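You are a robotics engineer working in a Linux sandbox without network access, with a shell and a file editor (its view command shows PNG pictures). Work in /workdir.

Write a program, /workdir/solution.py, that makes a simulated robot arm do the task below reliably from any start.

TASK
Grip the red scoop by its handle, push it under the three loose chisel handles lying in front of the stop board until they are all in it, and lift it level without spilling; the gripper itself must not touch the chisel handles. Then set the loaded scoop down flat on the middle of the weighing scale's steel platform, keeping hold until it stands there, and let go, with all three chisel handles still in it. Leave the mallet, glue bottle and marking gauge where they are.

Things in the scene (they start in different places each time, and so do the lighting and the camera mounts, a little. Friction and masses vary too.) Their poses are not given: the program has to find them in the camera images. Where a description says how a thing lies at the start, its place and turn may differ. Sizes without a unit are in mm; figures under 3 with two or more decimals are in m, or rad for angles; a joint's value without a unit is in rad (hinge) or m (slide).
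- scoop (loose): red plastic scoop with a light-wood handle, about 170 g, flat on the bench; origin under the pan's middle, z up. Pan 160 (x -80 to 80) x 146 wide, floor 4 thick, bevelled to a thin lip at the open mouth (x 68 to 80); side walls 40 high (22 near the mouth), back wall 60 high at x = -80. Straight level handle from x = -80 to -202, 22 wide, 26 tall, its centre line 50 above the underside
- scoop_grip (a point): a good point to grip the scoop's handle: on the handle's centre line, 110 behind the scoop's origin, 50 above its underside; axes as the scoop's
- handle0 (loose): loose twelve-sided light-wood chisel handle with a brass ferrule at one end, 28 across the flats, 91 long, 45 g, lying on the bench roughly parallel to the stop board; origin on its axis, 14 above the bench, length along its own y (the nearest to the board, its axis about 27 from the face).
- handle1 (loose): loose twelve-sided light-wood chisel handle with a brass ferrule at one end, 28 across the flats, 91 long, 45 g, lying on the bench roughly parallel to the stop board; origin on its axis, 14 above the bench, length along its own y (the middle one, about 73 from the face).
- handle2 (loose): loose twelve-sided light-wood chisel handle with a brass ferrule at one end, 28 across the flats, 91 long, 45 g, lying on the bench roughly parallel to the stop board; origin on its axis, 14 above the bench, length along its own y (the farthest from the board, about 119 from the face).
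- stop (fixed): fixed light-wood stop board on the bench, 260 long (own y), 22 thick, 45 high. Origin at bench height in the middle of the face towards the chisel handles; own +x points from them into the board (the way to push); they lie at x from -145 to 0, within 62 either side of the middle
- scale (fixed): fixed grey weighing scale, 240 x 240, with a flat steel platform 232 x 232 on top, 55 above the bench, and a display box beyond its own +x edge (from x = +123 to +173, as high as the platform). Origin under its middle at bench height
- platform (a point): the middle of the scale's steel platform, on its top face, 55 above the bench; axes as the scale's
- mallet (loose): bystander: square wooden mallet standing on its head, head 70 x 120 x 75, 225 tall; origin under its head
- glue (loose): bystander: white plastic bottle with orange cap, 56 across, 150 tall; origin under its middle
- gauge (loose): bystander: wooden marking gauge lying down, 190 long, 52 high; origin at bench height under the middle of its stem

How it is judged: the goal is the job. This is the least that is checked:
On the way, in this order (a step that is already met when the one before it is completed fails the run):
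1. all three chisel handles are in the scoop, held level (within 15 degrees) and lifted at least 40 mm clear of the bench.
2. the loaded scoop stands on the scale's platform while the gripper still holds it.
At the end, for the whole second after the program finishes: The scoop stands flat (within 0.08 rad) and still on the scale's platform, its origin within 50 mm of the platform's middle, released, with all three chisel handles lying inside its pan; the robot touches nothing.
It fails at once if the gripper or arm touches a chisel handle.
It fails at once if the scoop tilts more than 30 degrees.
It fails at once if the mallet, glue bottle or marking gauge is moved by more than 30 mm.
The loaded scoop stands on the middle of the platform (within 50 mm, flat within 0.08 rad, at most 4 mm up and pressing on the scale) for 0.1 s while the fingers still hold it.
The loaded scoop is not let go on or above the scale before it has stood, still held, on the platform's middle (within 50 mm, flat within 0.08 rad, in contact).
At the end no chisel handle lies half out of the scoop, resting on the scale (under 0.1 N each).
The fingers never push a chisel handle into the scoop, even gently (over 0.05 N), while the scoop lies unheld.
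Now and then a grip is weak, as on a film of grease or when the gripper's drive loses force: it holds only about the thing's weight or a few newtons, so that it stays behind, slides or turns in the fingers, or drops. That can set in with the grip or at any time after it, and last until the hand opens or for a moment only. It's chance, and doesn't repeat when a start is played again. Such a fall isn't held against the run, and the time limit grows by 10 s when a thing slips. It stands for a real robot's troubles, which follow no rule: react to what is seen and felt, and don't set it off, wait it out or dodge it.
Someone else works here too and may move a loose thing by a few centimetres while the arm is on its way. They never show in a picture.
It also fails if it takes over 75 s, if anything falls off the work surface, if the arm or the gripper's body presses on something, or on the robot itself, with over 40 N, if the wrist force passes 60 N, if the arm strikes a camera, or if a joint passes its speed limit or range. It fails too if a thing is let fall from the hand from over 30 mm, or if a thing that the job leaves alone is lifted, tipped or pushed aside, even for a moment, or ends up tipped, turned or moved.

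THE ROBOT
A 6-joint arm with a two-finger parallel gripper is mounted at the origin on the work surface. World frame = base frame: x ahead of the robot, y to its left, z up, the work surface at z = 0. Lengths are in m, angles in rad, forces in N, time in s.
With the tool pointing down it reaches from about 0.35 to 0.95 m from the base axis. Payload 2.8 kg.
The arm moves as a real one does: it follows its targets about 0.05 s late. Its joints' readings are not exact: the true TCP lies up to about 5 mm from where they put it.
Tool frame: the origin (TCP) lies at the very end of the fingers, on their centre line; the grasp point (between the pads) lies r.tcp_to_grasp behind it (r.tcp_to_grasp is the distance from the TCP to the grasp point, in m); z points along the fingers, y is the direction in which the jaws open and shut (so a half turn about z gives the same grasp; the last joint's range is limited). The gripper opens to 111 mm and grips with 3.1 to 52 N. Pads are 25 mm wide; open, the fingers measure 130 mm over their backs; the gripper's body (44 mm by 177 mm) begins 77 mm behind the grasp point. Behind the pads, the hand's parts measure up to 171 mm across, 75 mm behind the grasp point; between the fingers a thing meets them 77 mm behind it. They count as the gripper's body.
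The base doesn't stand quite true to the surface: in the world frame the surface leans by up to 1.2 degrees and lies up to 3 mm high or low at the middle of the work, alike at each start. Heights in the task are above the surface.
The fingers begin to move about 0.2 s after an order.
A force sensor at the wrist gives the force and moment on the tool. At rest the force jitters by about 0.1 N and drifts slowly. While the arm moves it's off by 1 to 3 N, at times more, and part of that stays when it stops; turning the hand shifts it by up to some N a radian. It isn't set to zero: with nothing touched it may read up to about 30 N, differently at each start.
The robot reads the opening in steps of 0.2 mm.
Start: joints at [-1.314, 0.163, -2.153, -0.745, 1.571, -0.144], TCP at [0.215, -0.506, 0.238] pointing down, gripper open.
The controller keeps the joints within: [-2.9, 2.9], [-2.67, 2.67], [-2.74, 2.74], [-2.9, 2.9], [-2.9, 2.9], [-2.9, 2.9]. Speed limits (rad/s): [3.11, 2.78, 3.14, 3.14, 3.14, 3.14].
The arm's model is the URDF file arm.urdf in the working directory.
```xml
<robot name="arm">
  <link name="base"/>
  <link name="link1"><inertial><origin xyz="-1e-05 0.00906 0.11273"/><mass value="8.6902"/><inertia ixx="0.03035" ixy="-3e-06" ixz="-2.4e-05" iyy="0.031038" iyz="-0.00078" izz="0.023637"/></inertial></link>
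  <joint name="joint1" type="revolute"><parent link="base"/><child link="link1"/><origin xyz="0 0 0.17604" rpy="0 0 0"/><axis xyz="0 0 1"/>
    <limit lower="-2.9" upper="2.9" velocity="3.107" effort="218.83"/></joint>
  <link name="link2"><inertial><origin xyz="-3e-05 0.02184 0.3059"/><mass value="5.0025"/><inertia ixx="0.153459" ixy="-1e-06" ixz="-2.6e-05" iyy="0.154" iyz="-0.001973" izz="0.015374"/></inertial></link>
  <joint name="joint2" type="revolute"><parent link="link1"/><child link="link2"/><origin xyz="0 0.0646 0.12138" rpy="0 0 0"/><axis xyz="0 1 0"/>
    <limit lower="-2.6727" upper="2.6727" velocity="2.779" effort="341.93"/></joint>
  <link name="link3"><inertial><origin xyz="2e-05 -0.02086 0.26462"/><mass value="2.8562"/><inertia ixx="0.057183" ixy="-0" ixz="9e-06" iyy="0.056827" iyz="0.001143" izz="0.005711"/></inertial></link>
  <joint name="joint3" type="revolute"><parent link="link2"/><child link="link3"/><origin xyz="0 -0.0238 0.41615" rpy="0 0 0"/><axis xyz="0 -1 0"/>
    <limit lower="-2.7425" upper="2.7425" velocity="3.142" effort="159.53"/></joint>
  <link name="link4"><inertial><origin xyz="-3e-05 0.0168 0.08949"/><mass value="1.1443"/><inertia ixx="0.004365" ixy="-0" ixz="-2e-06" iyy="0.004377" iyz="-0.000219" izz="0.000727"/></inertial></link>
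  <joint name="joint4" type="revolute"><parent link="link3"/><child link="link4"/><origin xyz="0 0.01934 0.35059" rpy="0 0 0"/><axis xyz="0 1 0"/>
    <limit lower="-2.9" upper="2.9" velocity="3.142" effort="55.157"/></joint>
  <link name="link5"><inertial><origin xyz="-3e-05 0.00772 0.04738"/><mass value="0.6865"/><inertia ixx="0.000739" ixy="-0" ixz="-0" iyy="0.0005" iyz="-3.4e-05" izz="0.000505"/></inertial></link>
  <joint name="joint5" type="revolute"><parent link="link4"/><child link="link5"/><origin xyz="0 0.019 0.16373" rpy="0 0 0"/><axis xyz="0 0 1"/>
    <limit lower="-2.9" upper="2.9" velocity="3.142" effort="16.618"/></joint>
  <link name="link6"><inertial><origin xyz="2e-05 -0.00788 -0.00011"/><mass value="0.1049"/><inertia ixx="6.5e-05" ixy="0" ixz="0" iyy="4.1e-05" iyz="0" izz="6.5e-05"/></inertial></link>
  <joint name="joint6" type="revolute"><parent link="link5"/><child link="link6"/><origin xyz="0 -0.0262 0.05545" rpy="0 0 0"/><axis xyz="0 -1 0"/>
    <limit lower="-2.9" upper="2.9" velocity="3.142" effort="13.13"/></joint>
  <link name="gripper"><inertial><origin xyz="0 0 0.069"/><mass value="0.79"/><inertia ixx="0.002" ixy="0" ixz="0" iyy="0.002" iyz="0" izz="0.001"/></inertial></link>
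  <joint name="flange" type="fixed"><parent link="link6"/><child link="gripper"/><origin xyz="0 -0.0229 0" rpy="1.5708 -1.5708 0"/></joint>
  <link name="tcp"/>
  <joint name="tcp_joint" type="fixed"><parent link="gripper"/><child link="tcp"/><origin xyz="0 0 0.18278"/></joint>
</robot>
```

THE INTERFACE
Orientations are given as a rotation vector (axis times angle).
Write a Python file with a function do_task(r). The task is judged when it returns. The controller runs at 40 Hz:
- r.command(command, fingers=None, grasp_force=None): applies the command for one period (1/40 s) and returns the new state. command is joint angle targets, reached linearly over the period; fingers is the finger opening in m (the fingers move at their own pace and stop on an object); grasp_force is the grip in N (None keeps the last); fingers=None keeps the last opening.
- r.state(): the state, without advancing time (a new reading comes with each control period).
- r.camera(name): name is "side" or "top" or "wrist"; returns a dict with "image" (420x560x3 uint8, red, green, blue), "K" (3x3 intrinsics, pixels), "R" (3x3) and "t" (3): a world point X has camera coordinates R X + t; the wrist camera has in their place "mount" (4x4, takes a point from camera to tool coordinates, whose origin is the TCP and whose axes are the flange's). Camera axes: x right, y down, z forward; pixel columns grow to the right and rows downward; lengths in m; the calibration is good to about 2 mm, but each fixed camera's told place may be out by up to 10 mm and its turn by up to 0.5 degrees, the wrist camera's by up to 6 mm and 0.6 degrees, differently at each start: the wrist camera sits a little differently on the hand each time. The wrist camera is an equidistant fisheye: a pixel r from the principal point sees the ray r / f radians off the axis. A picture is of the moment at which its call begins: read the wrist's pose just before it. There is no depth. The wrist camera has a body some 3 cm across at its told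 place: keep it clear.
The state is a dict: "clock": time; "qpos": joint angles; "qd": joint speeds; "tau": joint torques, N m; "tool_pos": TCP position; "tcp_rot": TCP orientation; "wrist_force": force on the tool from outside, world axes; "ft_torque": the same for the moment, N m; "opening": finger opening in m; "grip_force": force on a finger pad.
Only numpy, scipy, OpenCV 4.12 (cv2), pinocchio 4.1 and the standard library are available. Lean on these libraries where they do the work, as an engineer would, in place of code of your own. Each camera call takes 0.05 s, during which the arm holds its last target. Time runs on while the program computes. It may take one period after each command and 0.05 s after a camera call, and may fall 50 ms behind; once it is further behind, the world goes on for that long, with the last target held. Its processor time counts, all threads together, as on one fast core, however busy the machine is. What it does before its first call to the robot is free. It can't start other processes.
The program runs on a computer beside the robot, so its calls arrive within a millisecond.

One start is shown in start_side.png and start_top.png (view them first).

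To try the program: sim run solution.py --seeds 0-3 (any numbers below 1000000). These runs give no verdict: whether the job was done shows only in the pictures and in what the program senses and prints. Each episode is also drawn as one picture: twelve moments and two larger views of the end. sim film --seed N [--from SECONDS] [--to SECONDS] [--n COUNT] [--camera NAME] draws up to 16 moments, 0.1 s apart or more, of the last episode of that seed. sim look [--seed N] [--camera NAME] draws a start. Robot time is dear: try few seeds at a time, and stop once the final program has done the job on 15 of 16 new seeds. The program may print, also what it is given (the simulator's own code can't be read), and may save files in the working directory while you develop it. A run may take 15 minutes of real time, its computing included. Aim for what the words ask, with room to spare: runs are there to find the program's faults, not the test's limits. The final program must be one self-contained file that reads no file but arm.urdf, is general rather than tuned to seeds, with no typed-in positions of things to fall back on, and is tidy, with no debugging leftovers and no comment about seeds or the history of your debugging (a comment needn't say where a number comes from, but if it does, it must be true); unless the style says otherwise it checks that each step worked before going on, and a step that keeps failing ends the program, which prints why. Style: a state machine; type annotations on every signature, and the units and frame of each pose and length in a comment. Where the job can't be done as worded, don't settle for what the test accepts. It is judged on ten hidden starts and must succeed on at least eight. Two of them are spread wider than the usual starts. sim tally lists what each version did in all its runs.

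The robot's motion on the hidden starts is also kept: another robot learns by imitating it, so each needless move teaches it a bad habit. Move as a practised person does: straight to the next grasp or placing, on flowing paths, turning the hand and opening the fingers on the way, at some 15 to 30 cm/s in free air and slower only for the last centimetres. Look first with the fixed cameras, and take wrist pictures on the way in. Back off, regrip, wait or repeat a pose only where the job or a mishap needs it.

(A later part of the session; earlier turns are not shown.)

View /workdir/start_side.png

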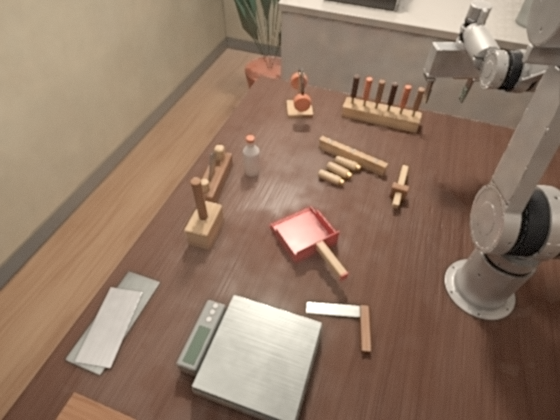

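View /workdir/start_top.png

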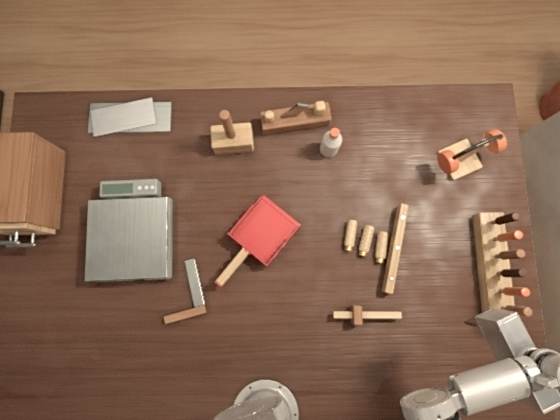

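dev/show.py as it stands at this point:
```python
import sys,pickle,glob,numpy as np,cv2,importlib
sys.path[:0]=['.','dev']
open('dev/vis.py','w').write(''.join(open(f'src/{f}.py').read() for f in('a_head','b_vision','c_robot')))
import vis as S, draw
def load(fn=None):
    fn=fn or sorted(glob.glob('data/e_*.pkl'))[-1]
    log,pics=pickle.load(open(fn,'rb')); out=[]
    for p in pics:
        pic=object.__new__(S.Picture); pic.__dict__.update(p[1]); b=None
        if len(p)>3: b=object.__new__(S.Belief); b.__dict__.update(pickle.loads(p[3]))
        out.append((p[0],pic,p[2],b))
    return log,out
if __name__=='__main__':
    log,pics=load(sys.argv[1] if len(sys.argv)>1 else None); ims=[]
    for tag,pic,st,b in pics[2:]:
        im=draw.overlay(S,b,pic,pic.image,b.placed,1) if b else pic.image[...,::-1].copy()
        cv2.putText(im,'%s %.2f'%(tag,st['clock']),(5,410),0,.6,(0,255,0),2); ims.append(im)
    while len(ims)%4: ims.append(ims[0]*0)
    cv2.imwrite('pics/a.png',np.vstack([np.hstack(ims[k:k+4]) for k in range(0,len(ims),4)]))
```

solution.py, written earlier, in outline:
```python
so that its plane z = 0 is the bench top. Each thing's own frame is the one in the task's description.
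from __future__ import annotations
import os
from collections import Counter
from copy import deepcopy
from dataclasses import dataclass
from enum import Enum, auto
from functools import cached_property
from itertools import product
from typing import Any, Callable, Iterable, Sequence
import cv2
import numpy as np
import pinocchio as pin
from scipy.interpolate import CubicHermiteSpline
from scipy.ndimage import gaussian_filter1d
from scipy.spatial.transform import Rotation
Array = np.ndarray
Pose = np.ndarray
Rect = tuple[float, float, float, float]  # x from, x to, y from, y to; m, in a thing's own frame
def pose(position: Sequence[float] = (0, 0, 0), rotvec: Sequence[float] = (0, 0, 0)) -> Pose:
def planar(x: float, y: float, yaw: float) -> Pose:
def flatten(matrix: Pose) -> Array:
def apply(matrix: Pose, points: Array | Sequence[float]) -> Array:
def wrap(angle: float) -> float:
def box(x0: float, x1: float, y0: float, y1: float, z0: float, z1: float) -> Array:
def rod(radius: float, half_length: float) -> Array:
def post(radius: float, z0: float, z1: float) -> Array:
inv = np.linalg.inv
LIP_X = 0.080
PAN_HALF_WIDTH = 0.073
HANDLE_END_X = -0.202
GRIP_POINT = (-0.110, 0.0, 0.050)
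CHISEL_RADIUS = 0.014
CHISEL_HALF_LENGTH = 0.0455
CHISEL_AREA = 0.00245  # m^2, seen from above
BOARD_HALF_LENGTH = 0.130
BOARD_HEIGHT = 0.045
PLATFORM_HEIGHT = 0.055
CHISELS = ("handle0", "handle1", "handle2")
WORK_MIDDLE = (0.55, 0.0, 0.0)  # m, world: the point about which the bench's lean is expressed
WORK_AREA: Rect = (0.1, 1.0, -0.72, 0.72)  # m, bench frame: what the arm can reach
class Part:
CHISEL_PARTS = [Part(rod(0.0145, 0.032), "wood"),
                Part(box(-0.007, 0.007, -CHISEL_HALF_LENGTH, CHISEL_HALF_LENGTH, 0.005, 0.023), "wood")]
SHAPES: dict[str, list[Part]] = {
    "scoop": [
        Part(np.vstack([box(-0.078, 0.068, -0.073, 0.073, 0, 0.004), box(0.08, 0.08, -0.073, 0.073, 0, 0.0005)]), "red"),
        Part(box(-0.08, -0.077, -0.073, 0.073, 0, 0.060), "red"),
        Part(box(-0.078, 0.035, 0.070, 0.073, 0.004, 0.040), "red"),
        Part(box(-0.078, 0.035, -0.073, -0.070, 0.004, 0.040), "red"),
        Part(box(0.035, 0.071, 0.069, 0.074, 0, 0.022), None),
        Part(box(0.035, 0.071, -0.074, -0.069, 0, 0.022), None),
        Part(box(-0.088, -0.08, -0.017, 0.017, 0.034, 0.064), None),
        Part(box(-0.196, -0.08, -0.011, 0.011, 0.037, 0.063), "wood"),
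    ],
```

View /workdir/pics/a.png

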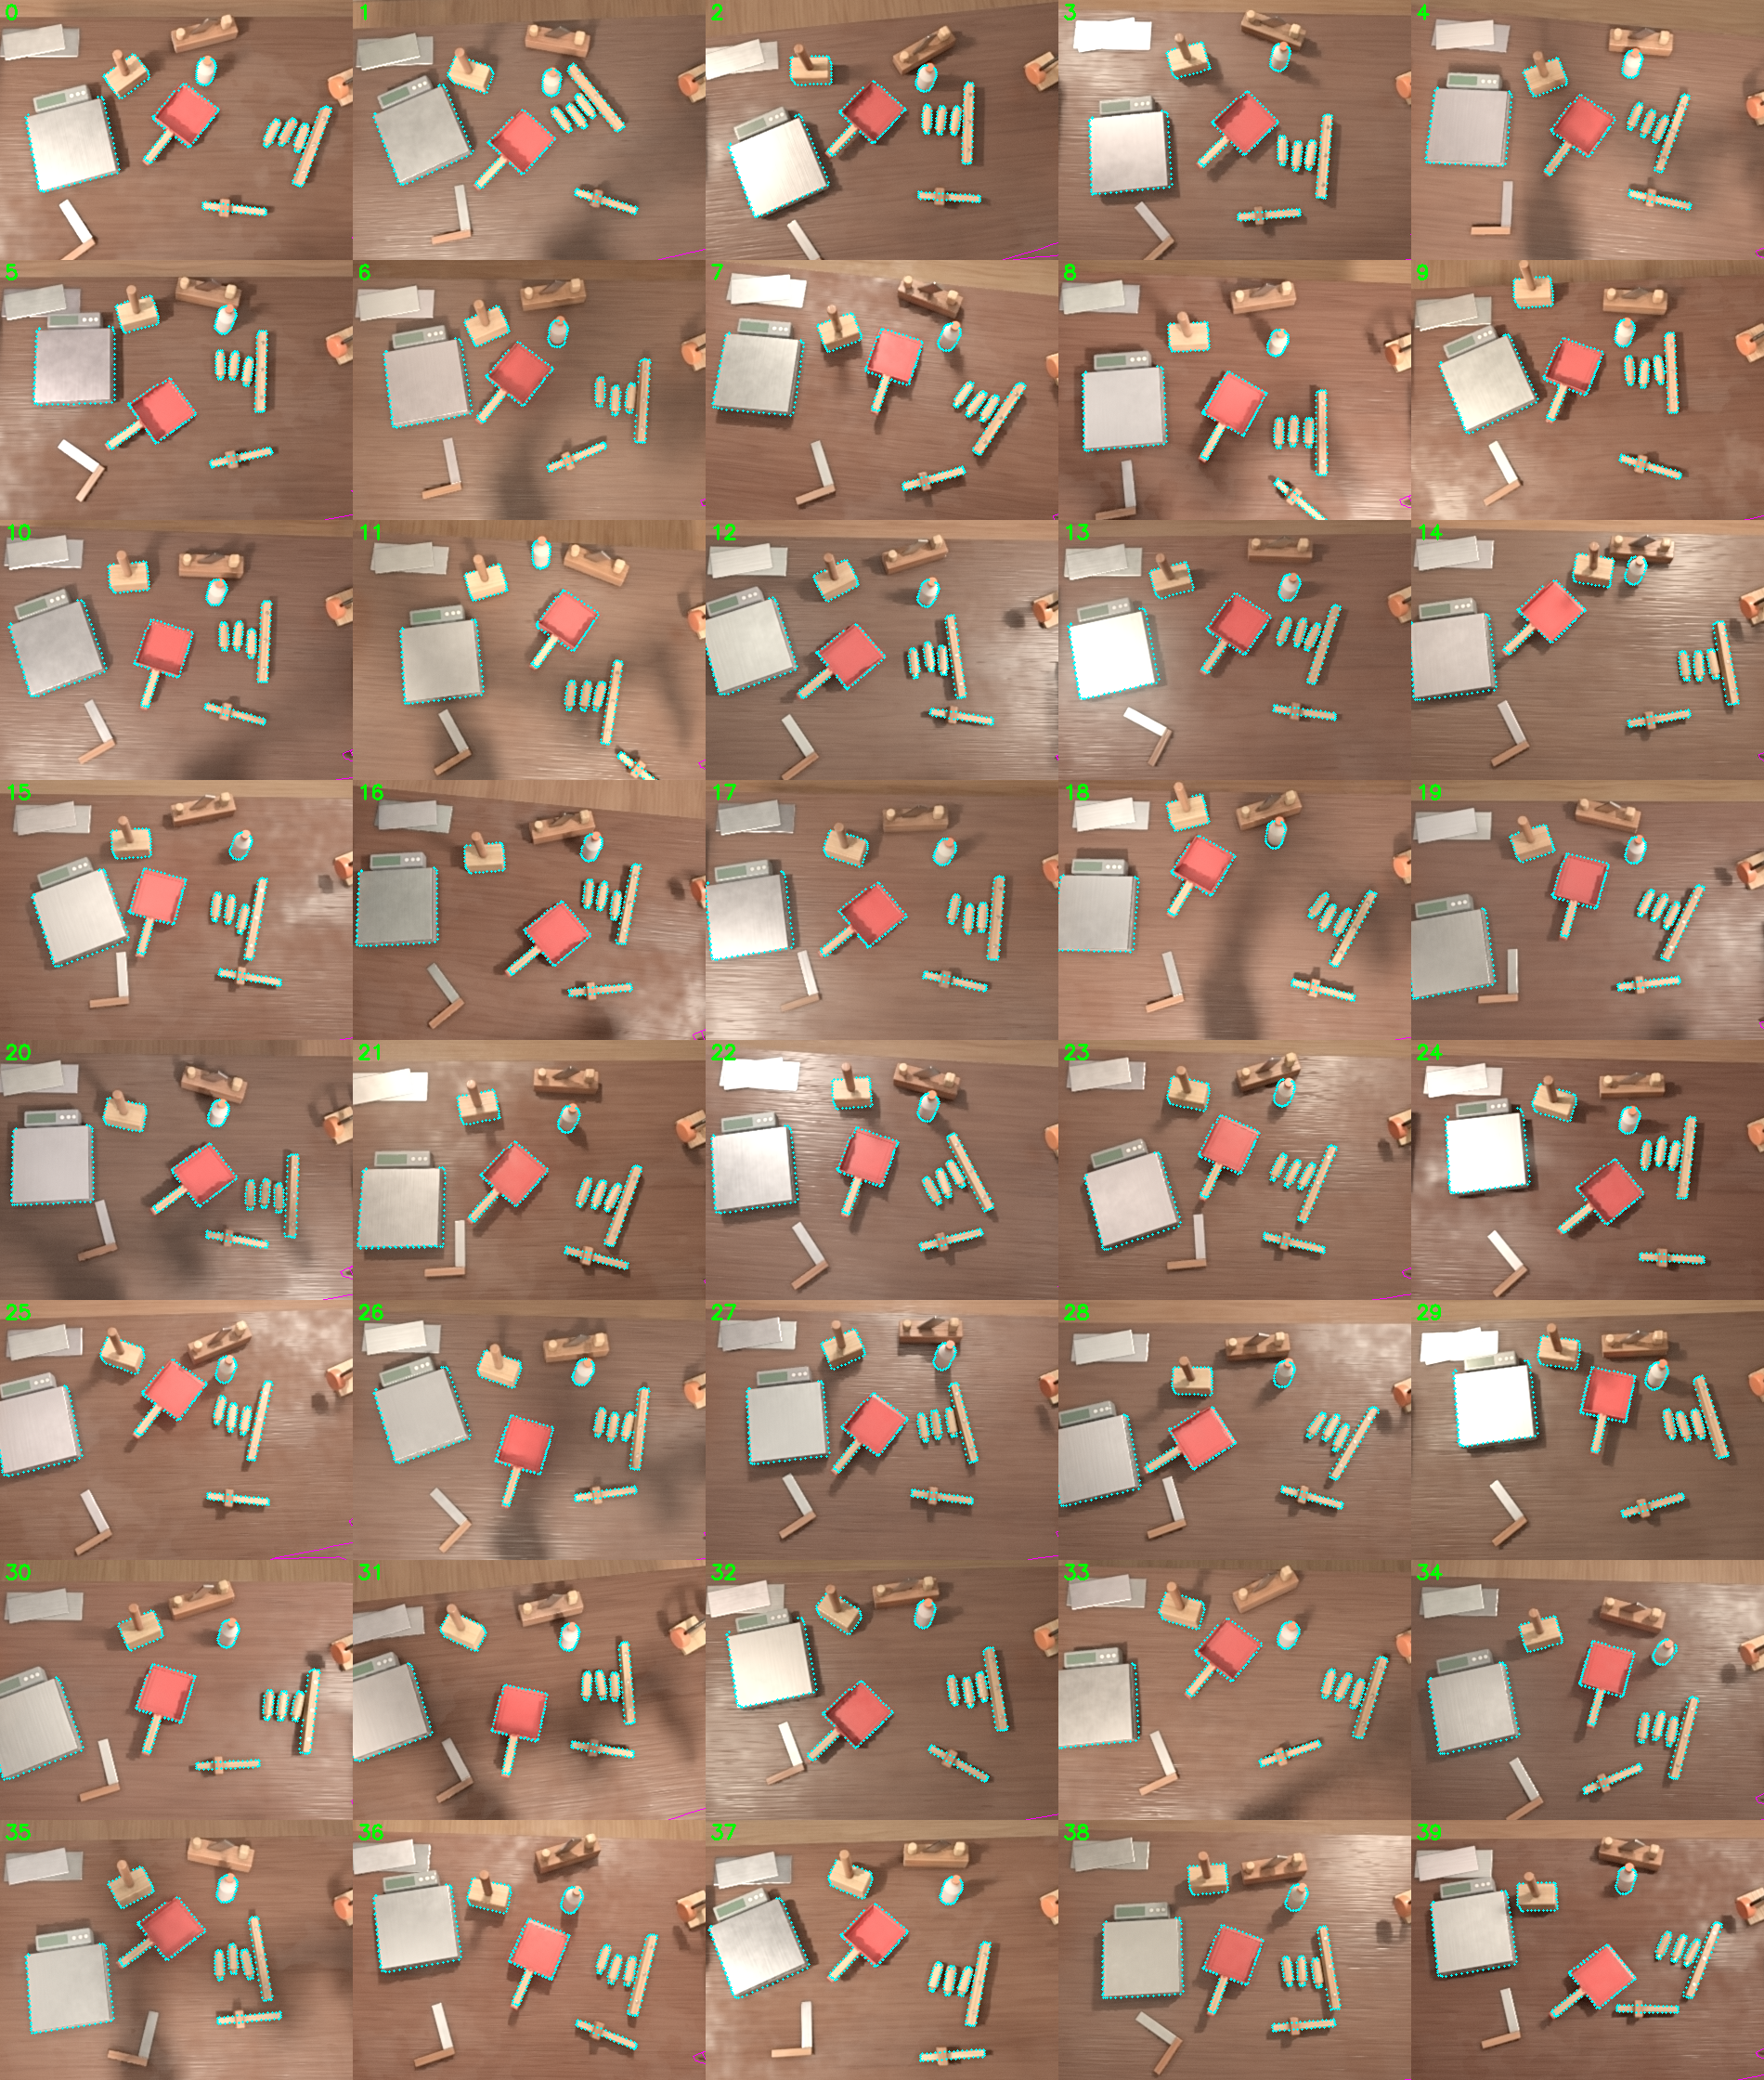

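```bash
cd /workdir; cat > dev/t6.py <<'E'
import sys; sys.path[:0]=['dev','.']
import numpy as np,pickle,cv2,copy
import solution as S
np.set_printoptions(precision=0,suppress=True,linewidth=220)
class R:
    tcp_to_grasp=.0115
    def __init__(s,d): s.d=d
    def state(s): return s.d['state']
    def camera(s,n): return s.d[n]
for i in (0,1,2,4,7,9,10,16,19,24,25,28,33,39):
    d=pickle.load(open(f'data/s{i}.pkl','rb')); J=S.Job(R(d)); J.survey(); b=J.belief
    f=lambda n:S.flatten(S.inv(S.planar(*b['stop']))@S.planar(*b[n]))*[1e3,1e3,57]
    print(i,'glue',f('glue')[:2],'mallet',f('mallet'),*[f(n) for n in S.CHISELS])
E
OMP_NUM_THREADS=1 python dev/t6.py
```

```bash
cd /workdir; sim run exp.py --seeds 0-3 2>&1 | tail -40
```

```text
0 glue [-389.   79.] mallet [-613.  -34.  151.] [-27.  13.   2.] [-119.  -10.   -2.] [-74.  13.  -5.]
1 glue [-79. 120.] mallet [-269.  304.   34.] [-73. -11.  -0.] [-120.    9.   -1.] [-30.  -1.   1.]
2 glue [-136.  132.] mallet [-512.  136.   95.] [-122.    5.    1.] [-76.   5.  -3.] [-28.   7.  -5.]
4 glue [-191.  160.] mallet [-440.   16.  133.] [-121.   10.   -1.] [-72.   2.  -0.] [-28.  -0.  -3.]
7 glue [-264.  117.] mallet [-562.  -74.  147.] [-122.   -0.   -0.] [-30.  10.   2.] [-73.  -2.  -2.]
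9 glue [-142.  126.] mallet [-444.  277.   94.] [-124.   10.    2.] [-77.  -0.  -6.] [-27.  12.   6.]
10 glue [-158.  142.] mallet [-445.  174.  100.] [-75.  14.  -2.] [-120.    9.    6.] [-29.  -8.   2.]
16 glue [-149.  149.] mallet [-479.   35.  108.] [-77.   9.   2.] [-27. -12.   4.] [-123.    5.    6.]
19 glue [-232.  133.] mallet [-541.   -1.  137.] [-121.    3.    1.] [-29.   6.   1.] [-76.  11.   0.]
24 glue [-190.   84.] mallet [-436.  108.   81.] [-118.  -11.    1.] [-73.  10.  -1.] [-28.   3.  -3.]
25 glue [-137.  130.] mallet [-480.  100.   83.] [-123.    5.    0.] [-78.  -9.   6.] [-33.  -9.   1.]
28 glue [-297.   64.] mallet [-537. -112.  121.] [-120.  -13.   -1.] [-75.   6.   2.] [-32.  -5.   6.]
33 glue [-297.   91.] mallet [-643.   56.   93.] [-124.   -3.    2.] [-28.  -2.  -0.] [-76.   3.  -6.]
39 glue [-326.  128.] mallet [-565.  -43.  116.] [-124.   -9.    0.] [-73.   4.   1.] [-29.   9.  -2.]
```

```text
seed 0: ran (16.59 s, 0.44 s of it while the program computed)
  peaks (forces smoothed over 0.04 s; joint_speed as a share of its limit): {'wrist_N': 24.34, 'joint_speed': 0.56}
  printed:
    survey@0.0 reach@0.0 grip@3.9 take_stock@4.5 [n=0 front=-0.080 held=[-0.  -1.  -2.2]] (no fit wrist/handle0) (no fit wrist/handle1) (no fit wrist/handle2) line_up@4.5 <lip [-155.8   -6.8    0.2]> push@6.4 <lip [ 1.2  1.5 -0.7]> lift@9.0 [n=3 front=0.010 held=[-0.2 -1.1 -0.1]] carry@10.2 (no fit wrist/scale) set_down@13.1 <on [-0.2 -1.3 55.1]> [n=3 front=0.008 held=[ -0.3  -1.4 -10.9]] release@14.1 [n=3 front=0.008 held=[ -0.3  -1.4 -11. ]] DONE
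    /workdir/data/e_1799220551551826203.pkl bench [ 0.0011 -0.0054 -0.0035]
seed 1: ran (19.64 s, 0.64 s of it while the program computed)
  peaks (forces smoothed over 0.04 s; joint_speed as a share of its limit): {'wrist_N': 27.36, 'joint_speed': 0.74}
  printed:
    survey@0.0 (no fit side/scoop) (no fit top/glue) reach@0.0 grip@4.1 take_stock@4.7 [n=0 front=-0.080 held=[ 1.  -1.2  4.2]] (no fit wrist/handle0) (no fit wrist/handle1) (no fit wrist/handle2) (no fit wrist/glue) line_up@4.7 <lip [-149.8    3.3   10.6]> push@5.5 the lip did not meet the board
    take_stock@9.1 9.1 s: the scoop slipped in TAKE_STOCK: it has moved in the fingers
    recover@9.1 <lip [-5.5  4.5  1.8]> grip@10.4 take_stock@11.0 [n=2 front=0.066 held=[-0.3  2.8  5.7]] (no fit wrist/mallet) (no fit wrist/glue) line_up@11.0 <lip [-6.4  5.4 10.3]> push@12.0 <lip [ 0.5  6.2 15. ]> lift@12.7 [n=3 front=0.010 held=[-1.   1.9 34.8]] carry@13.9 (no fit wrist/scale) set_down@16.2 <on [-2.4 -2.  53.9]> [n=3 front=0.010 held=[-0.9  2.1 21. ]] release@17.2 [n=3 front=0.008 held=[-0.9  2.  19.4]] DONE
    /workdir/data/e_1799220571647685624.pkl bench [ 0.0009 -0.0059  0.0012]
seed 2: ran (16.87 s, 0.69 s of it while the program computed)
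  peaks (forces smoothed over 0.04 s; joint_speed as a share of its limit): {'wrist_N': 21.19, 'joint_speed': 0.56}; upsets: ['scoop was moved 19 mm at 3.0 s']
  printed:
    survey@0.0 (no fit top/glue) reach@0.0 grip@4.4 take_stock@5.0 [n=0 front=-0.080 held=[ 0.6 -1.  -6.8]] (no fit wrist/handle0) (no fit wrist/handle2) (no fit wrist/glue) line_up@5.0 <lip [-149.4    7.3    1.7]> push@7.1 <lip [2.1 8.1 1.7]> lift@9.8 [n=3 front=0.010 held=[ 0.7 -1.9 37.7]] carry@11.0 set_down@13.4 <on [-0.7 -1.5 54.5]> [n=3 front=0.010 held=[ 0.9 -1.3 34. ]] release@14.4 [n=3 front=0.012 held=[ 0.9 -1.3 34.2]] DONE
    /workdir/data/e_1799220564787558562.pkl bench [ 0.0018 -0.0037 -0.0046]
seed 3: ran (21.67 s, 0.44 s of it while the program computed)
  peaks (forces smoothed over 0.04 s; joint_speed as a share of its limit): {'wrist_N': 46.0, 'joint_speed': 0.58}; upsets: ['scoop was moved 25 mm at 2.1 s']
  printed:
    survey@0.0 (no fit top/glue) reach@0.0 grip@3.9 take_stock@4.5 [n=0 front=-0.080 held=[-1.  -0.5  1.1]] (no fit wrist/glue) line_up@4.5 <lip [-150.9   -2.7   -0.7]> push@6.1 <lip [-0.1 -2.5 -2.7]> lift@8.3 [n=3 front=0.008 held=[-0.4 -0.4  6.9]] carry@9.5 10.3 s: the scoop slipped in CARRY: the fingers lost their grip
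    recover@10.3 <lip [-120.7  -30.9    3.9]> grip@11.6 take_stock@12.2 [n=2 front=0.066 held=[-0.2  1.8  0. ]] (no fit top/handle0) (no fit wrist/handle0) (no fit wrist/mallet) (no fit wrist/glue) line_up@12.2 <lip [-118.9  -29.9   -0.7]> push@12.8 <lip [ -0.1 -29.7  -2.3]> lift@14.7 [n=3 front=0.008 held=[-0.2  1.7  7.6]] carry@15.9 set_down@18.2 <on [ 0.3 -0.3 56.7]> [n=3 front=0.010 held=[-0.1  2.1  2.3]] release@19.2 [n=3 front=0.010 held=[0.  2.1 2.8]] DONE
    /workdir/data/e_1799220572842110666.pkl bench [ 0.0037 -0.0071 -0.0025]
seed 0 drawn, picture: /workdir/pics/film_53_0.png
seed 1 drawn, picture: /workdir/pics/film_53_1.png
seed 2 drawn, picture: /workdir/pics/film_53_2.png
seed 3 drawn, picture: /workdir/pics/film_53_3.png
4 run
```

```bash
cd /workdir; cat dev/plot.py dev/trk.py; python dev/plot.py data/e_1799220571647685624.pkl; cp pics/b.png pics/c.png; python dev/plot.py data/e_1799220572842110666.pkl
```

View /workdir/pics/c.png

View /workdir/pics/b.png

```text
import numpy as np,cv2
def plot(t,series,tags,fn,W=1900,H=170):
    im=np.full((H*len(series),W,3),255,np.uint8); xs=(t-t[0])/(t[-1]-t[0])*(W-70)+60
    for k,(n,v) in enumerate(series.items()):
        v=np.array(v).reshape(len(t),-1); lo,hi=v.min(),v.max()+1e-9
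        for f in np.linspace(0,1,5):
            y=int(k*H+H-10-f*(H-25)); cv2.line(im,(60,y),(W,y),(225,225,225)); cv2.putText(im,'%.3g'%(lo+f*(hi-lo)),(0,y+4),0,.38,(0,0,0))
        for j,c in zip(range(v.shape[1]),((0,0,220),(0,150,0),(220,0,0))):
            cv2.polylines(im,[np.c_[xs,k*H+H-10-(v[:,j]-lo)/(hi-lo)*(H-25)].astype(np.int32)],False,c,1,cv2.LINE_AA)
        cv2.putText(im,n,(70,k*H+30),0,.6,(0,0,0),2)
    q=0
    for i in range(len(t)):
        if i==0 or tags[i]!=tags[i-1]:
            q+=1; cv2.line(im,(int(xs[i]),0),(int(xs[i]),im.shape[0]),(170,170,170)); cv2.putText(im,'%s %.1f'%(tags[i],t[i]),(int(xs[i]),10+q%2*H),0,.42,(120,0,120))
    cv2.imwrite(fn,im)
if __name__=='__main__':
    import sys,show
    log,_=show.load(sys.argv[1] if len(sys.argv)>1 else None)
    t=np.array([l[1]['clock'] for l in log]); F=np.array([l[1]['wrist_force'] for l in log]); P=np.array([l[1]['tool_pos'] for l in log])
    v=np.r_[0,np.linalg.norm(np.diff(P,axis=0),axis=1)/np.diff(t)]
    plot(t,{'F':F-F[0],'load':np.clip([[l[3],l[4]] for l in log],-.3,.5),'grip':[l[1]['grip_force'] for l in log],'speed':v,'z':np.minimum([l[2][2] for l in log],.15),'pitch':np.clip([l[2][4] for l in log],-.3,.2),'yaw':[l[2][3] for l in log]},[l[0] for l in log],'pics/b.png')
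import sys; sys.path.insert(0,'dev')
import show,plot,numpy as np,pinocchio as pin
S=show.S
log,pics=show.load(sys.argv[1]); b=pics[-1][3]
m=pin.buildModelFromUrdf('arm.urdf'); d=m.createData(); f=m.getFrameId('tcp')
A=object.__new__(S.Arm); A.tool_to_stance=S.pose(np.negative(S.GRIP_POINT))@S.inv(b.intended_hold)
Q=[]
for l in log:
    q=l[1]['qpos'].copy(); T=A.tool_of(l[2])
    for _ in range(4):
        J=pin.computeFrameJacobian(m,d,q,f,pin.LOCAL_WORLD_ALIGNED); n=pin.updateFramePlacement(m,d,f)
        q+=np.linalg.solve(J,np.r_[T[:3,3]-n.translation,pin.log3(T[:3,:3]@n.rotation.T)])
    Q.append(q)
Q=np.array(Q); t=np.array([l[1]['clock'] for l in log]); q=np.array([l[1]['qpos'] for l in log]); qd=np.array([l[1]['qd'] for l in log])
e=np.vstack([Q[:2],Q[:-2]])-q
k=t>3.5
plot.plot(t[k],{f'j{j+1} err mrad / qd*20':np.c_[np.clip(e[k,j]*1e3,-12,12),np.clip(qd[k,j]*20,-12,12)] for j in range(6)},[l[0] for l,a in zip(log,k) if a],'pics/b.png',H=250)
```

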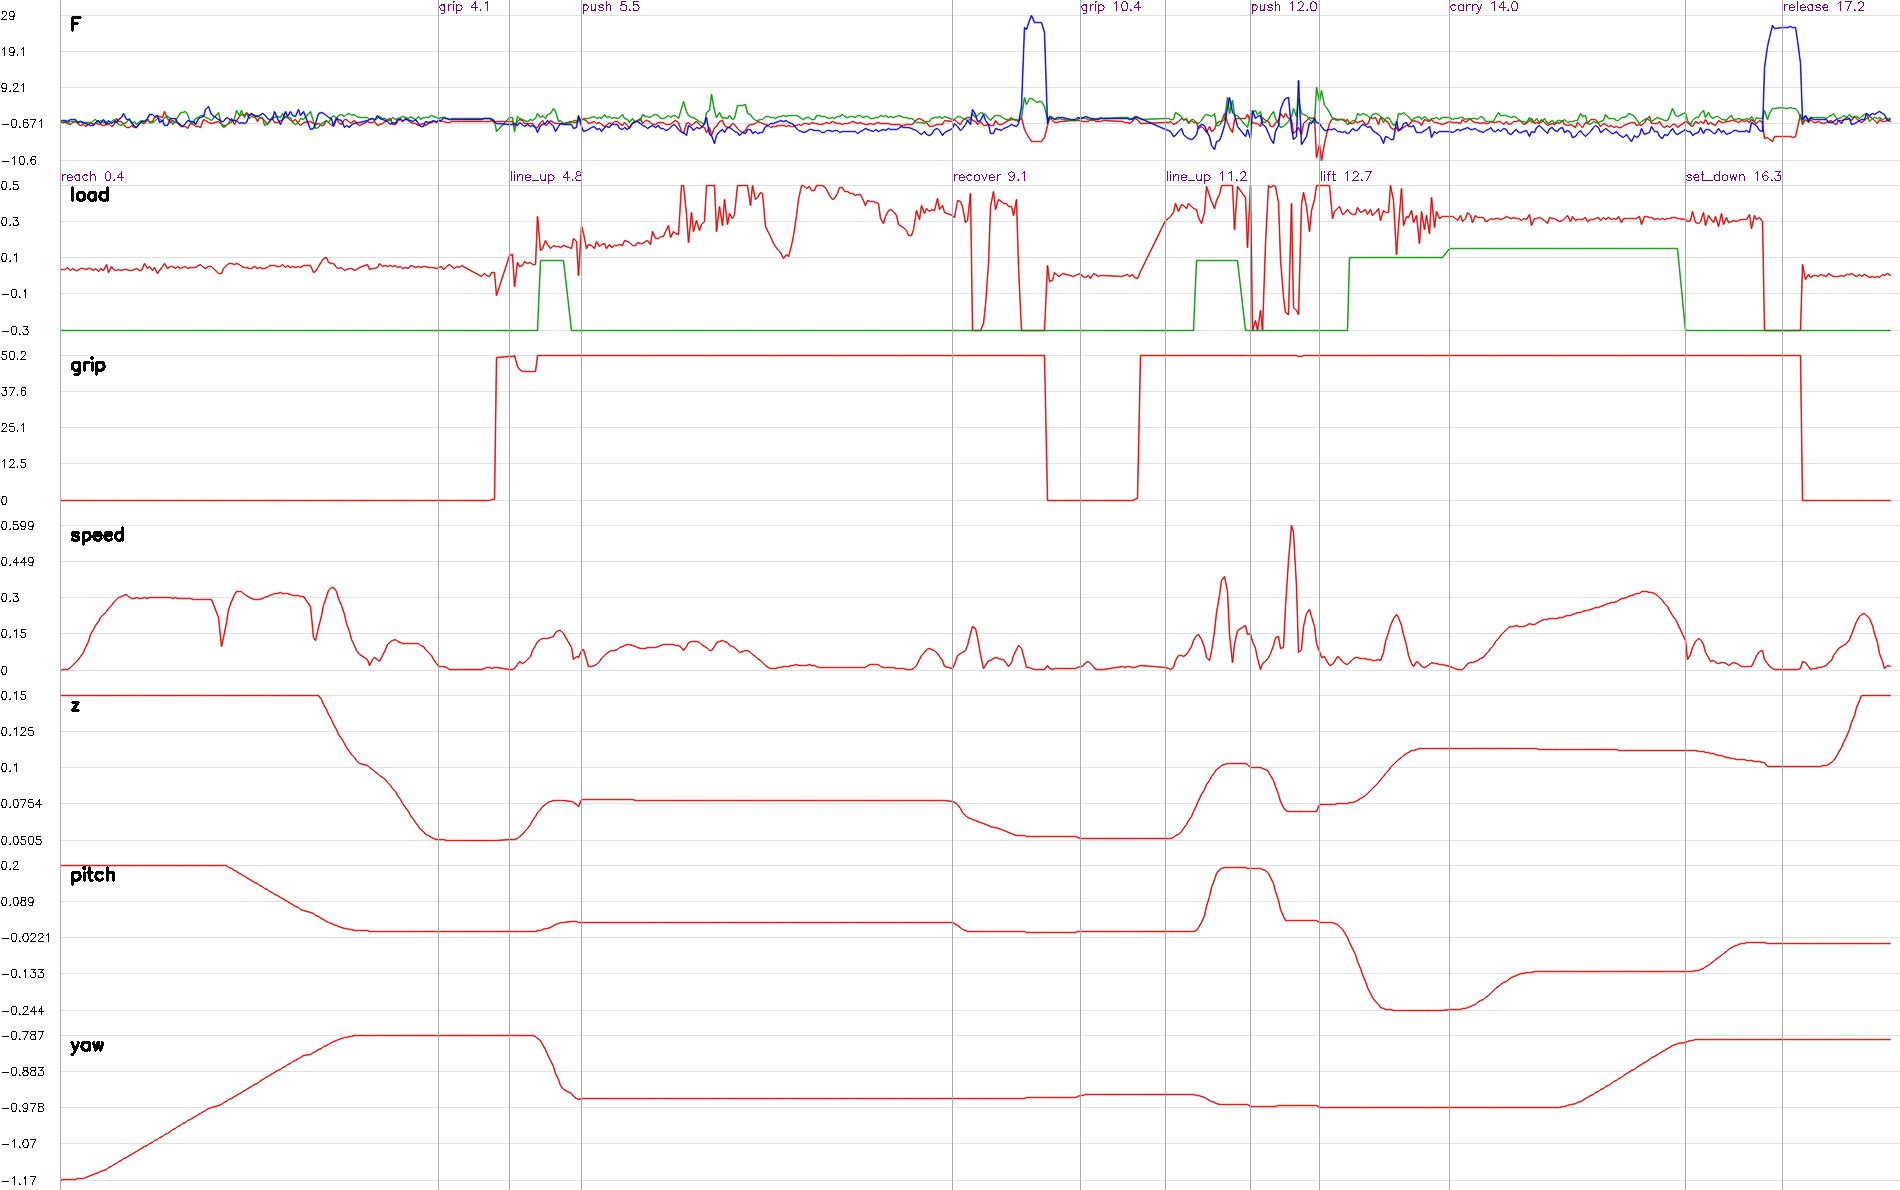

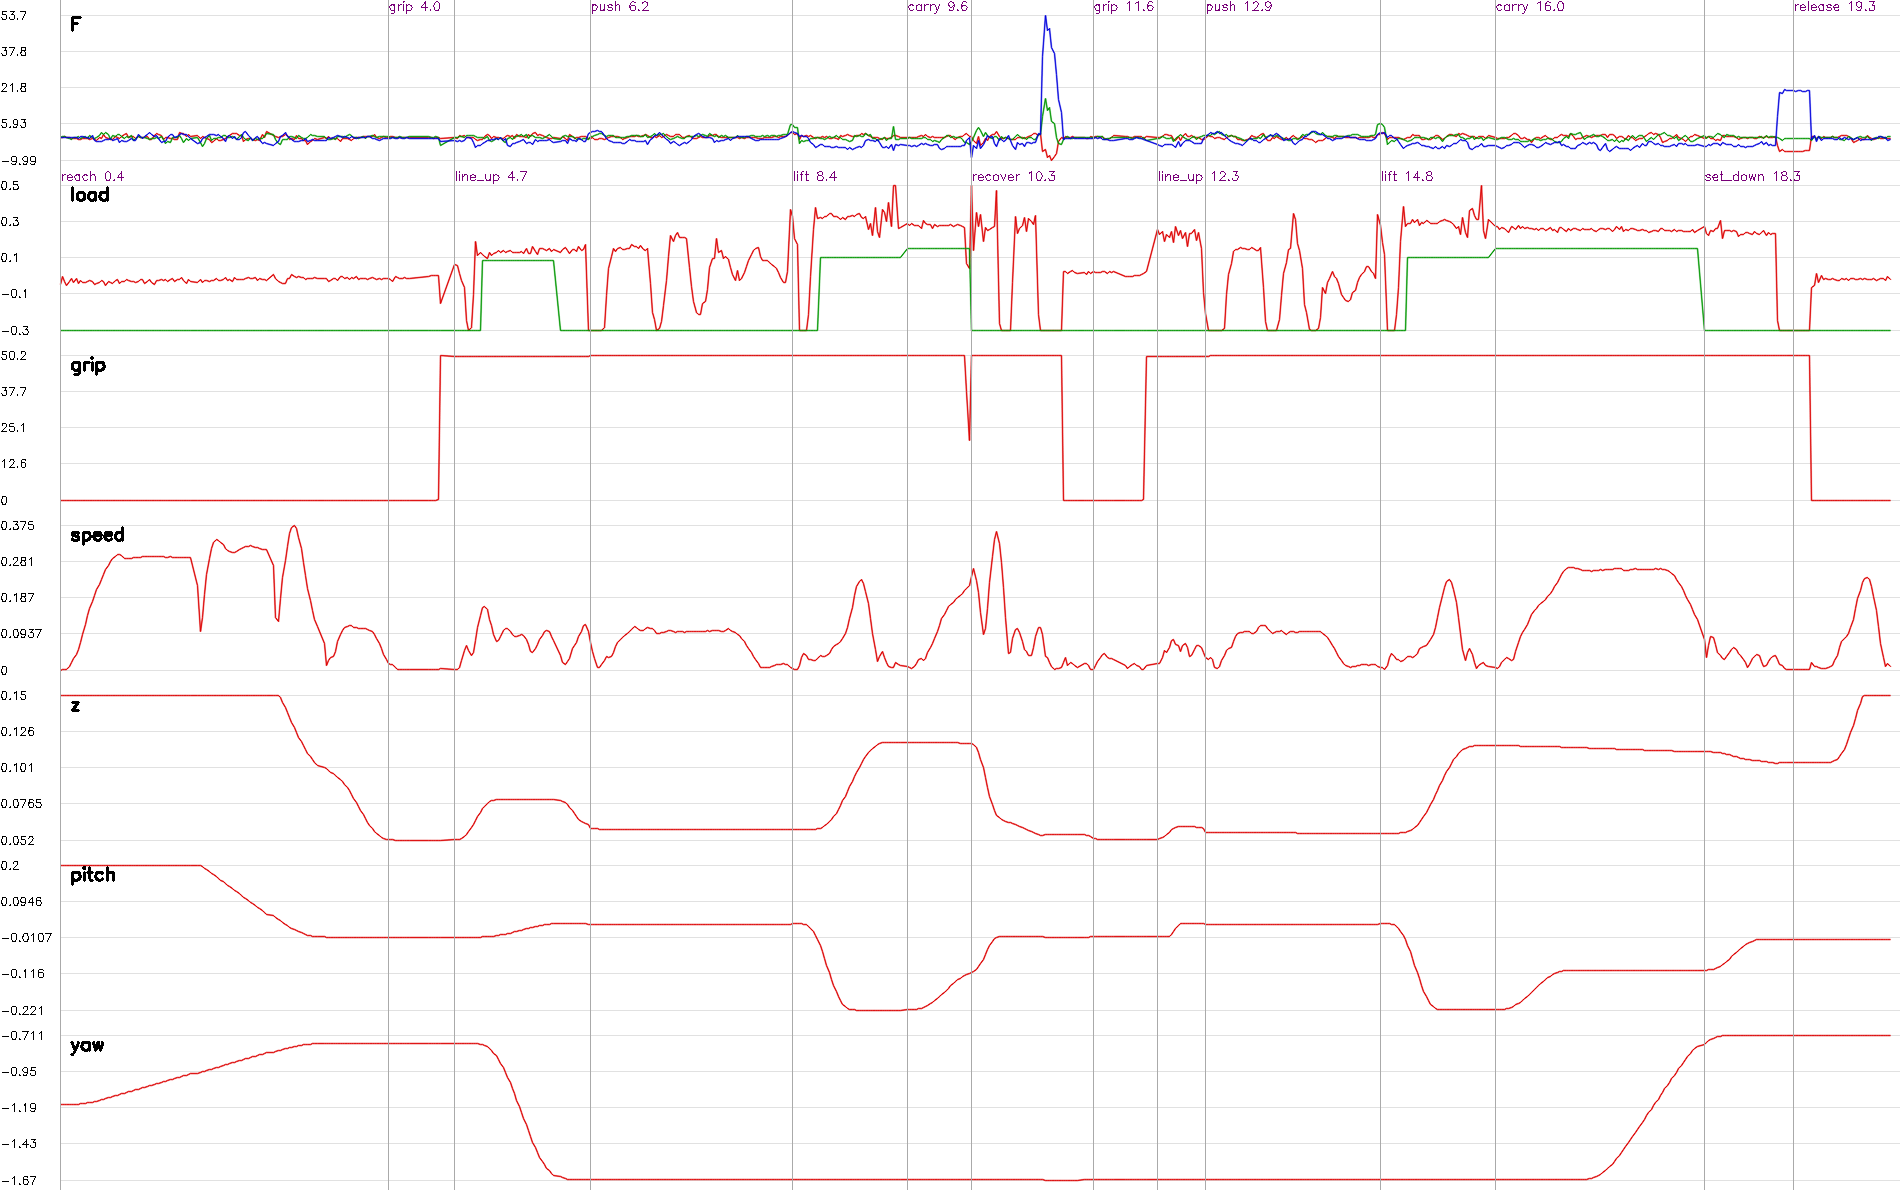

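```bash
cd /workdir; python dev/trk.py data/e_1799220551551826203.pkl; cp pics/b.png pics/c.png; ls data/e_*; python dev/trk.py $(ls data/e_* | head -6 | tail -1)
```

View /workdir/pics/c.png

```text
data/e_1799218388141590354.pkl
data/e_1799218467405691216.pkl
data/e_1799218520218098674.pkl
data/e_1799218632291150509.pkl
data/e_1799219333099285957.pkl
data/e_1799219480518471953.pkl
data/e_1799219523880464447.pkl
data/e_1799219532485902880.pkl
data/e_1799219565503859967.pkl
data/e_1799220551551826203.pkl
data/e_1799220564787558562.pkl
data/e_1799220571647685624.pkl
data/e_1799220572842110666.pkl
Traceback (most recent call last):
  File "/workdir/dev/trk.py", line 17, in <module>
    plot.plot(t[k],{f'j{j+1} err mrad / qd*20':np.c_[np.clip(e[k,j]*1e3,-12,12),np.clip(qd[k,j]*20,-12,12)] for j in range(6)},[l[0] for l,a in zip(log,k) if a],'pics/b.png',H=250)
    ~~~~~~~~~^^^^^^^^^^^^^^^^^^^^^^^^^^^^^^^^^^^^^^^^^^^^^^^^^^^^^^^^^^^^^^^^^^^^^^^^^^^^^^^^^^^^^^^^^^^^^^^^^^^^^^^^^^^^^^^^^^^^^^^^^^^^^^^^^^^^^^^^^^^^^^^^^^^^^^^^^^^^^^^^^^^^^^^
  File "/workdir/dev/plot.py", line 3, in plot
    im=np.full((H*len(series),W,3),255,np.uint8); xs=(t-t[0])/(t[-1]-t[0])*(W-70)+60
                                                        ~^^^
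IndexError: index 0 is out of bounds for axis 0 with size 0
```

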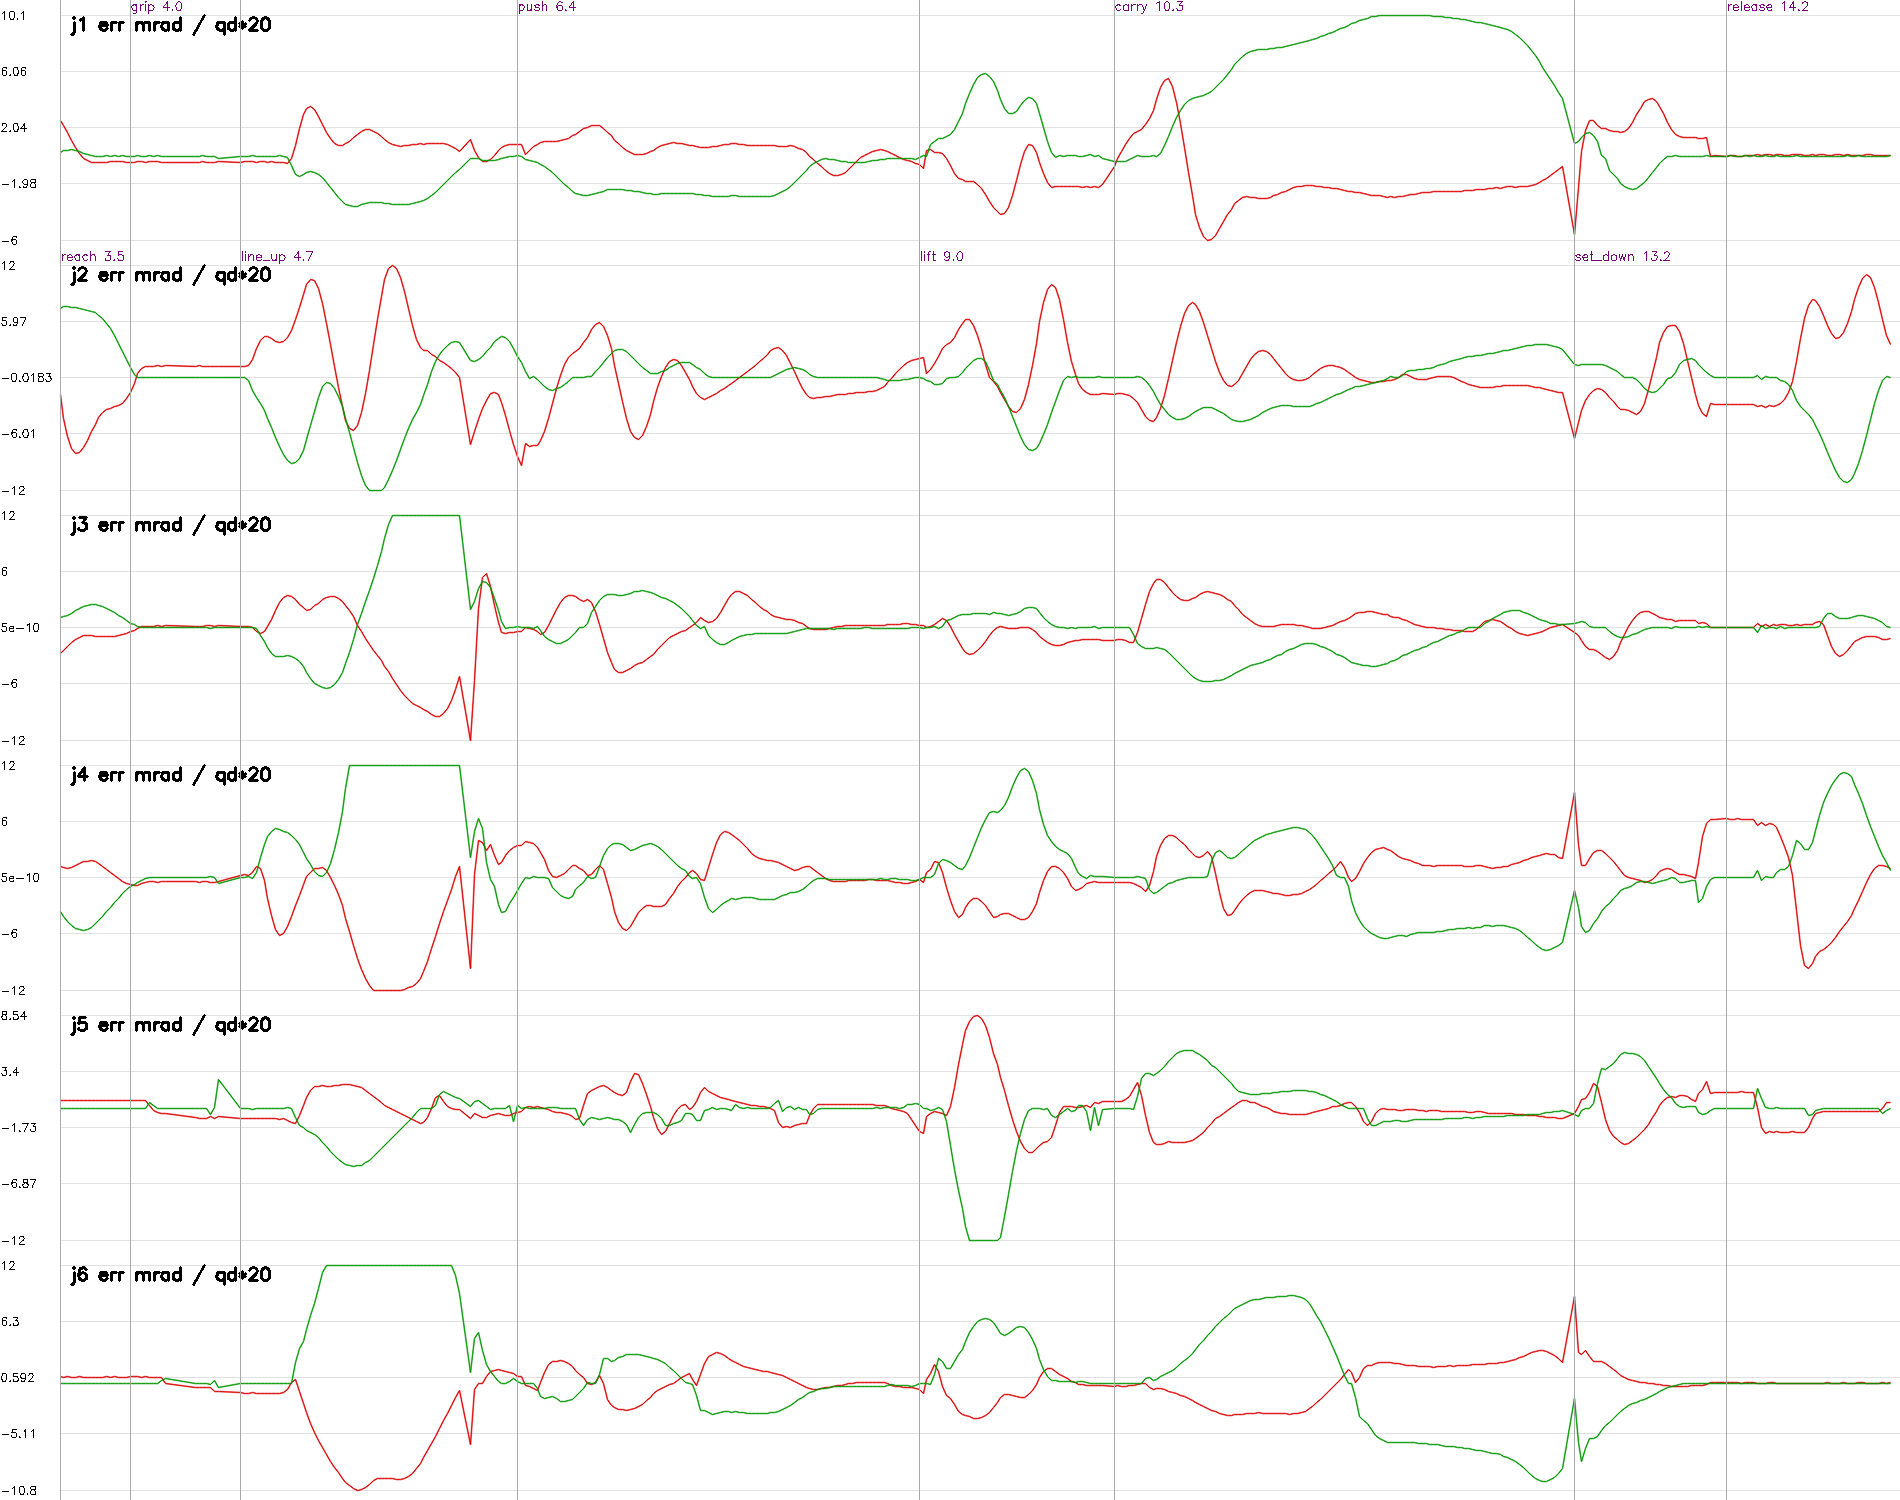

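```bash
cd /workdir; cat > dev/sysid.py <<'E'
import sys; sys.path.insert(0,'dev')
import show,numpy as np,pinocchio as pin,glob,pickle
np.set_printoptions(precision=3,suppress=True,linewidth=200)
S=show.S
m=pin.buildModelFromUrdf('arm.urdf'); d=m.createData(); f=m.getFrameId('tcp')
out=[]
for fn in sorted(glob.glob('data/e_*'))[4:9]:
    log,pics=show.load(fn); b=pics[-1][3]
    if len(log)<300: continue
    A=object.__new__(S.Arm); A.tool_to_stance=S.pose(np.negative(S.GRIP_POINT))@S.inv(b.intended_hold)
    Q=[]
    for l in log:
        q=l[1]['qpos'].copy(); T=A.tool_of(l[2])
        for _ in range(4):
            J=pin.computeFrameJacobian(m,d,q,f,pin.LOCAL_WORLD_ALIGNED); n=pin.updateFramePlacement(m,d,f)
            q+=np.linalg.solve(J,np.r_[T[:3,3]-n.translation,pin.log3(T[:3,:3]@n.rotation.T)])
        Q.append(q)
    Q=np.array(Q); t=np.array([l[1]['clock'] for l in log]); q=np.array([l[1]['qpos'] for l in log]); qd=np.array([l[1]['qd'] for l in log])
    tag=np.array([l[0] for l in log])
    ok=np.convolve(np.r_[1,np.diff(t)>.03],np.ones(7),'same')==0
    ok&=np.isin(tag,['reach','line_up','carry','lift','push'])
    qdd=np.gradient(qd,t,axis=0); Qd=np.gradient(Q,t,axis=0)
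    I=np.array([pin.rnea(m,d,a,b_,c)-pin.rnea(m,d,a,0*b_,0*c) for a,b_,c in zip(q,qd,qdd)])
    G=np.array([pin.rnea(m,d,a,0*a,0*a).copy() for a in q])
    print(fn)
    for j in range(6):
        k=ok&(np.abs(qd[:,j])>.02)
        X=np.c_[qd[:,j],np.sign(qd[:,j]),qdd[:,j],I[:,j],G[:,j],np.ones(len(t))][k]; y=(Q-q)[k,j]*1e3
        c=np.linalg.lstsq(X,y,rcond=None)[0]; print(' j',j+1,'lag ms, dead mrad, acc, inertia, grav, const',c,'rms %.2f'%np.std(y-X@c),k.sum())
E
python dev/sysid.py
```

```text
data/e_1799219333099285957.pkl
 j 1 lag ms, dead mrad, acc, inertia, grav, const [41.566  1.914  1.016  1.153 -0.     1.49 ] rms 3.35 313
 j 2 lag ms, dead mrad, acc, inertia, grav, const [50.279  2.264  2.059  1.43   0.296  9.292] rms 4.19 337
 j 3 lag ms, dead mrad, acc, inertia, grav, const [47.852  3.414  1.589  0.941  0.443 -1.161] rms 2.69 279
 j 4 lag ms, dead mrad, acc, inertia, grav, const [  44.3      4.352    0.679   -0.806  -26.159 -111.069] rms 2.96 358
 j 5 lag ms, dead mrad, acc, inertia, grav, const [44.591  1.767  1.151  6.953  5.007  0.58 ] rms 1.68 204
 j 6 lag ms, dead mrad, acc, inertia, grav, const [   41.813     1.047     0.686   -74.496 35234.809    -0.404] rms 1.59 321
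data/e_1799219523880464447.pkl
 j 1 lag ms, dead mrad, acc, inertia, grav, const [37.977  3.319  0.82   0.864  0.     1.638] rms 2.84 315
 j 2 lag ms, dead mrad, acc, inertia, grav, const [43.878  4.315  3.062  0.788  0.253 10.137] rms 2.94 310
 j 3 lag ms, dead mrad, acc, inertia, grav, const [40.873  5.096  0.737  1.837  0.38  -2.38 ] rms 2.01 299
 j 4 lag ms, dead mrad, acc, inertia, grav, const [43.256  4.412  1.087 -0.391 -1.865 -5.684] rms 1.80 353
 j 5 lag ms, dead mrad, acc, inertia, grav, const [43.115  1.767  0.958  6.184 -1.665 -1.382] rms 1.39 156
 j 6 lag ms, dead mrad, acc, inertia, grav, const [    42.636      1.319      0.683    -68.032 123070.212     -0.384] rms 1.05 296
data/e_1799219532485902880.pkl
 j 1 lag ms, dead mrad, acc, inertia, grav, const [42.721  1.227  1.25   1.103  0.     0.969] rms 2.79 298
 j 2 lag ms, dead mrad, acc, inertia, grav, const [49.917  1.802  2.323  1.428  0.195  7.289] rms 3.98 308
 j 3 lag ms, dead mrad, acc, inertia, grav, const [45.599  3.362  0.607  2.603  0.289  0.043] rms 2.15 259
 j 4 lag ms, dead mrad, acc, inertia, grav, const [  44.879    3.426    0.657   -1.012  -25.776 -110.231] rms 2.74 336
 j 5 lag ms, dead mrad, acc, inertia, grav, const [44.827  1.65   1.323  9.152  3.466  0.324] rms 1.34 192
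 j 6 lag ms, dead mrad, acc, inertia, grav, const [    41.951      0.809      0.743   -190.759 -36053.439      0.08 ] rms 1.43 301
data/e_1799219565503859967.pkl
 j 1 lag ms, dead mrad, acc, inertia, grav, const [40.377  1.454  1.344  0.6    0.     1.465] rms 2.84 294
 j 2 lag ms, dead mrad, acc, inertia, grav, const [47.409  2.648  1.978  1.379  0.27  10.648] rms 3.62 288
 j 3 lag ms, dead mrad, acc, inertia, grav, const [46.899  3.463  0.485  2.206  0.491 -2.879] rms 2.15 298
 j 4 lag ms, dead mrad, acc, inertia, grav, const [  45.659    3.336    0.225   -0.512  -24.289 -104.044] rms 3.20 350
 j 5 lag ms, dead mrad, acc, inertia, grav, const [41.696  2.049  1.293  7.716  2.595  0.105] rms 1.33 205
 j 6 lag ms, dead mrad, acc, inertia, grav, const [    42.005      0.949      0.685   -188.022 -64498.297      0.228] rms 1.57 310
```

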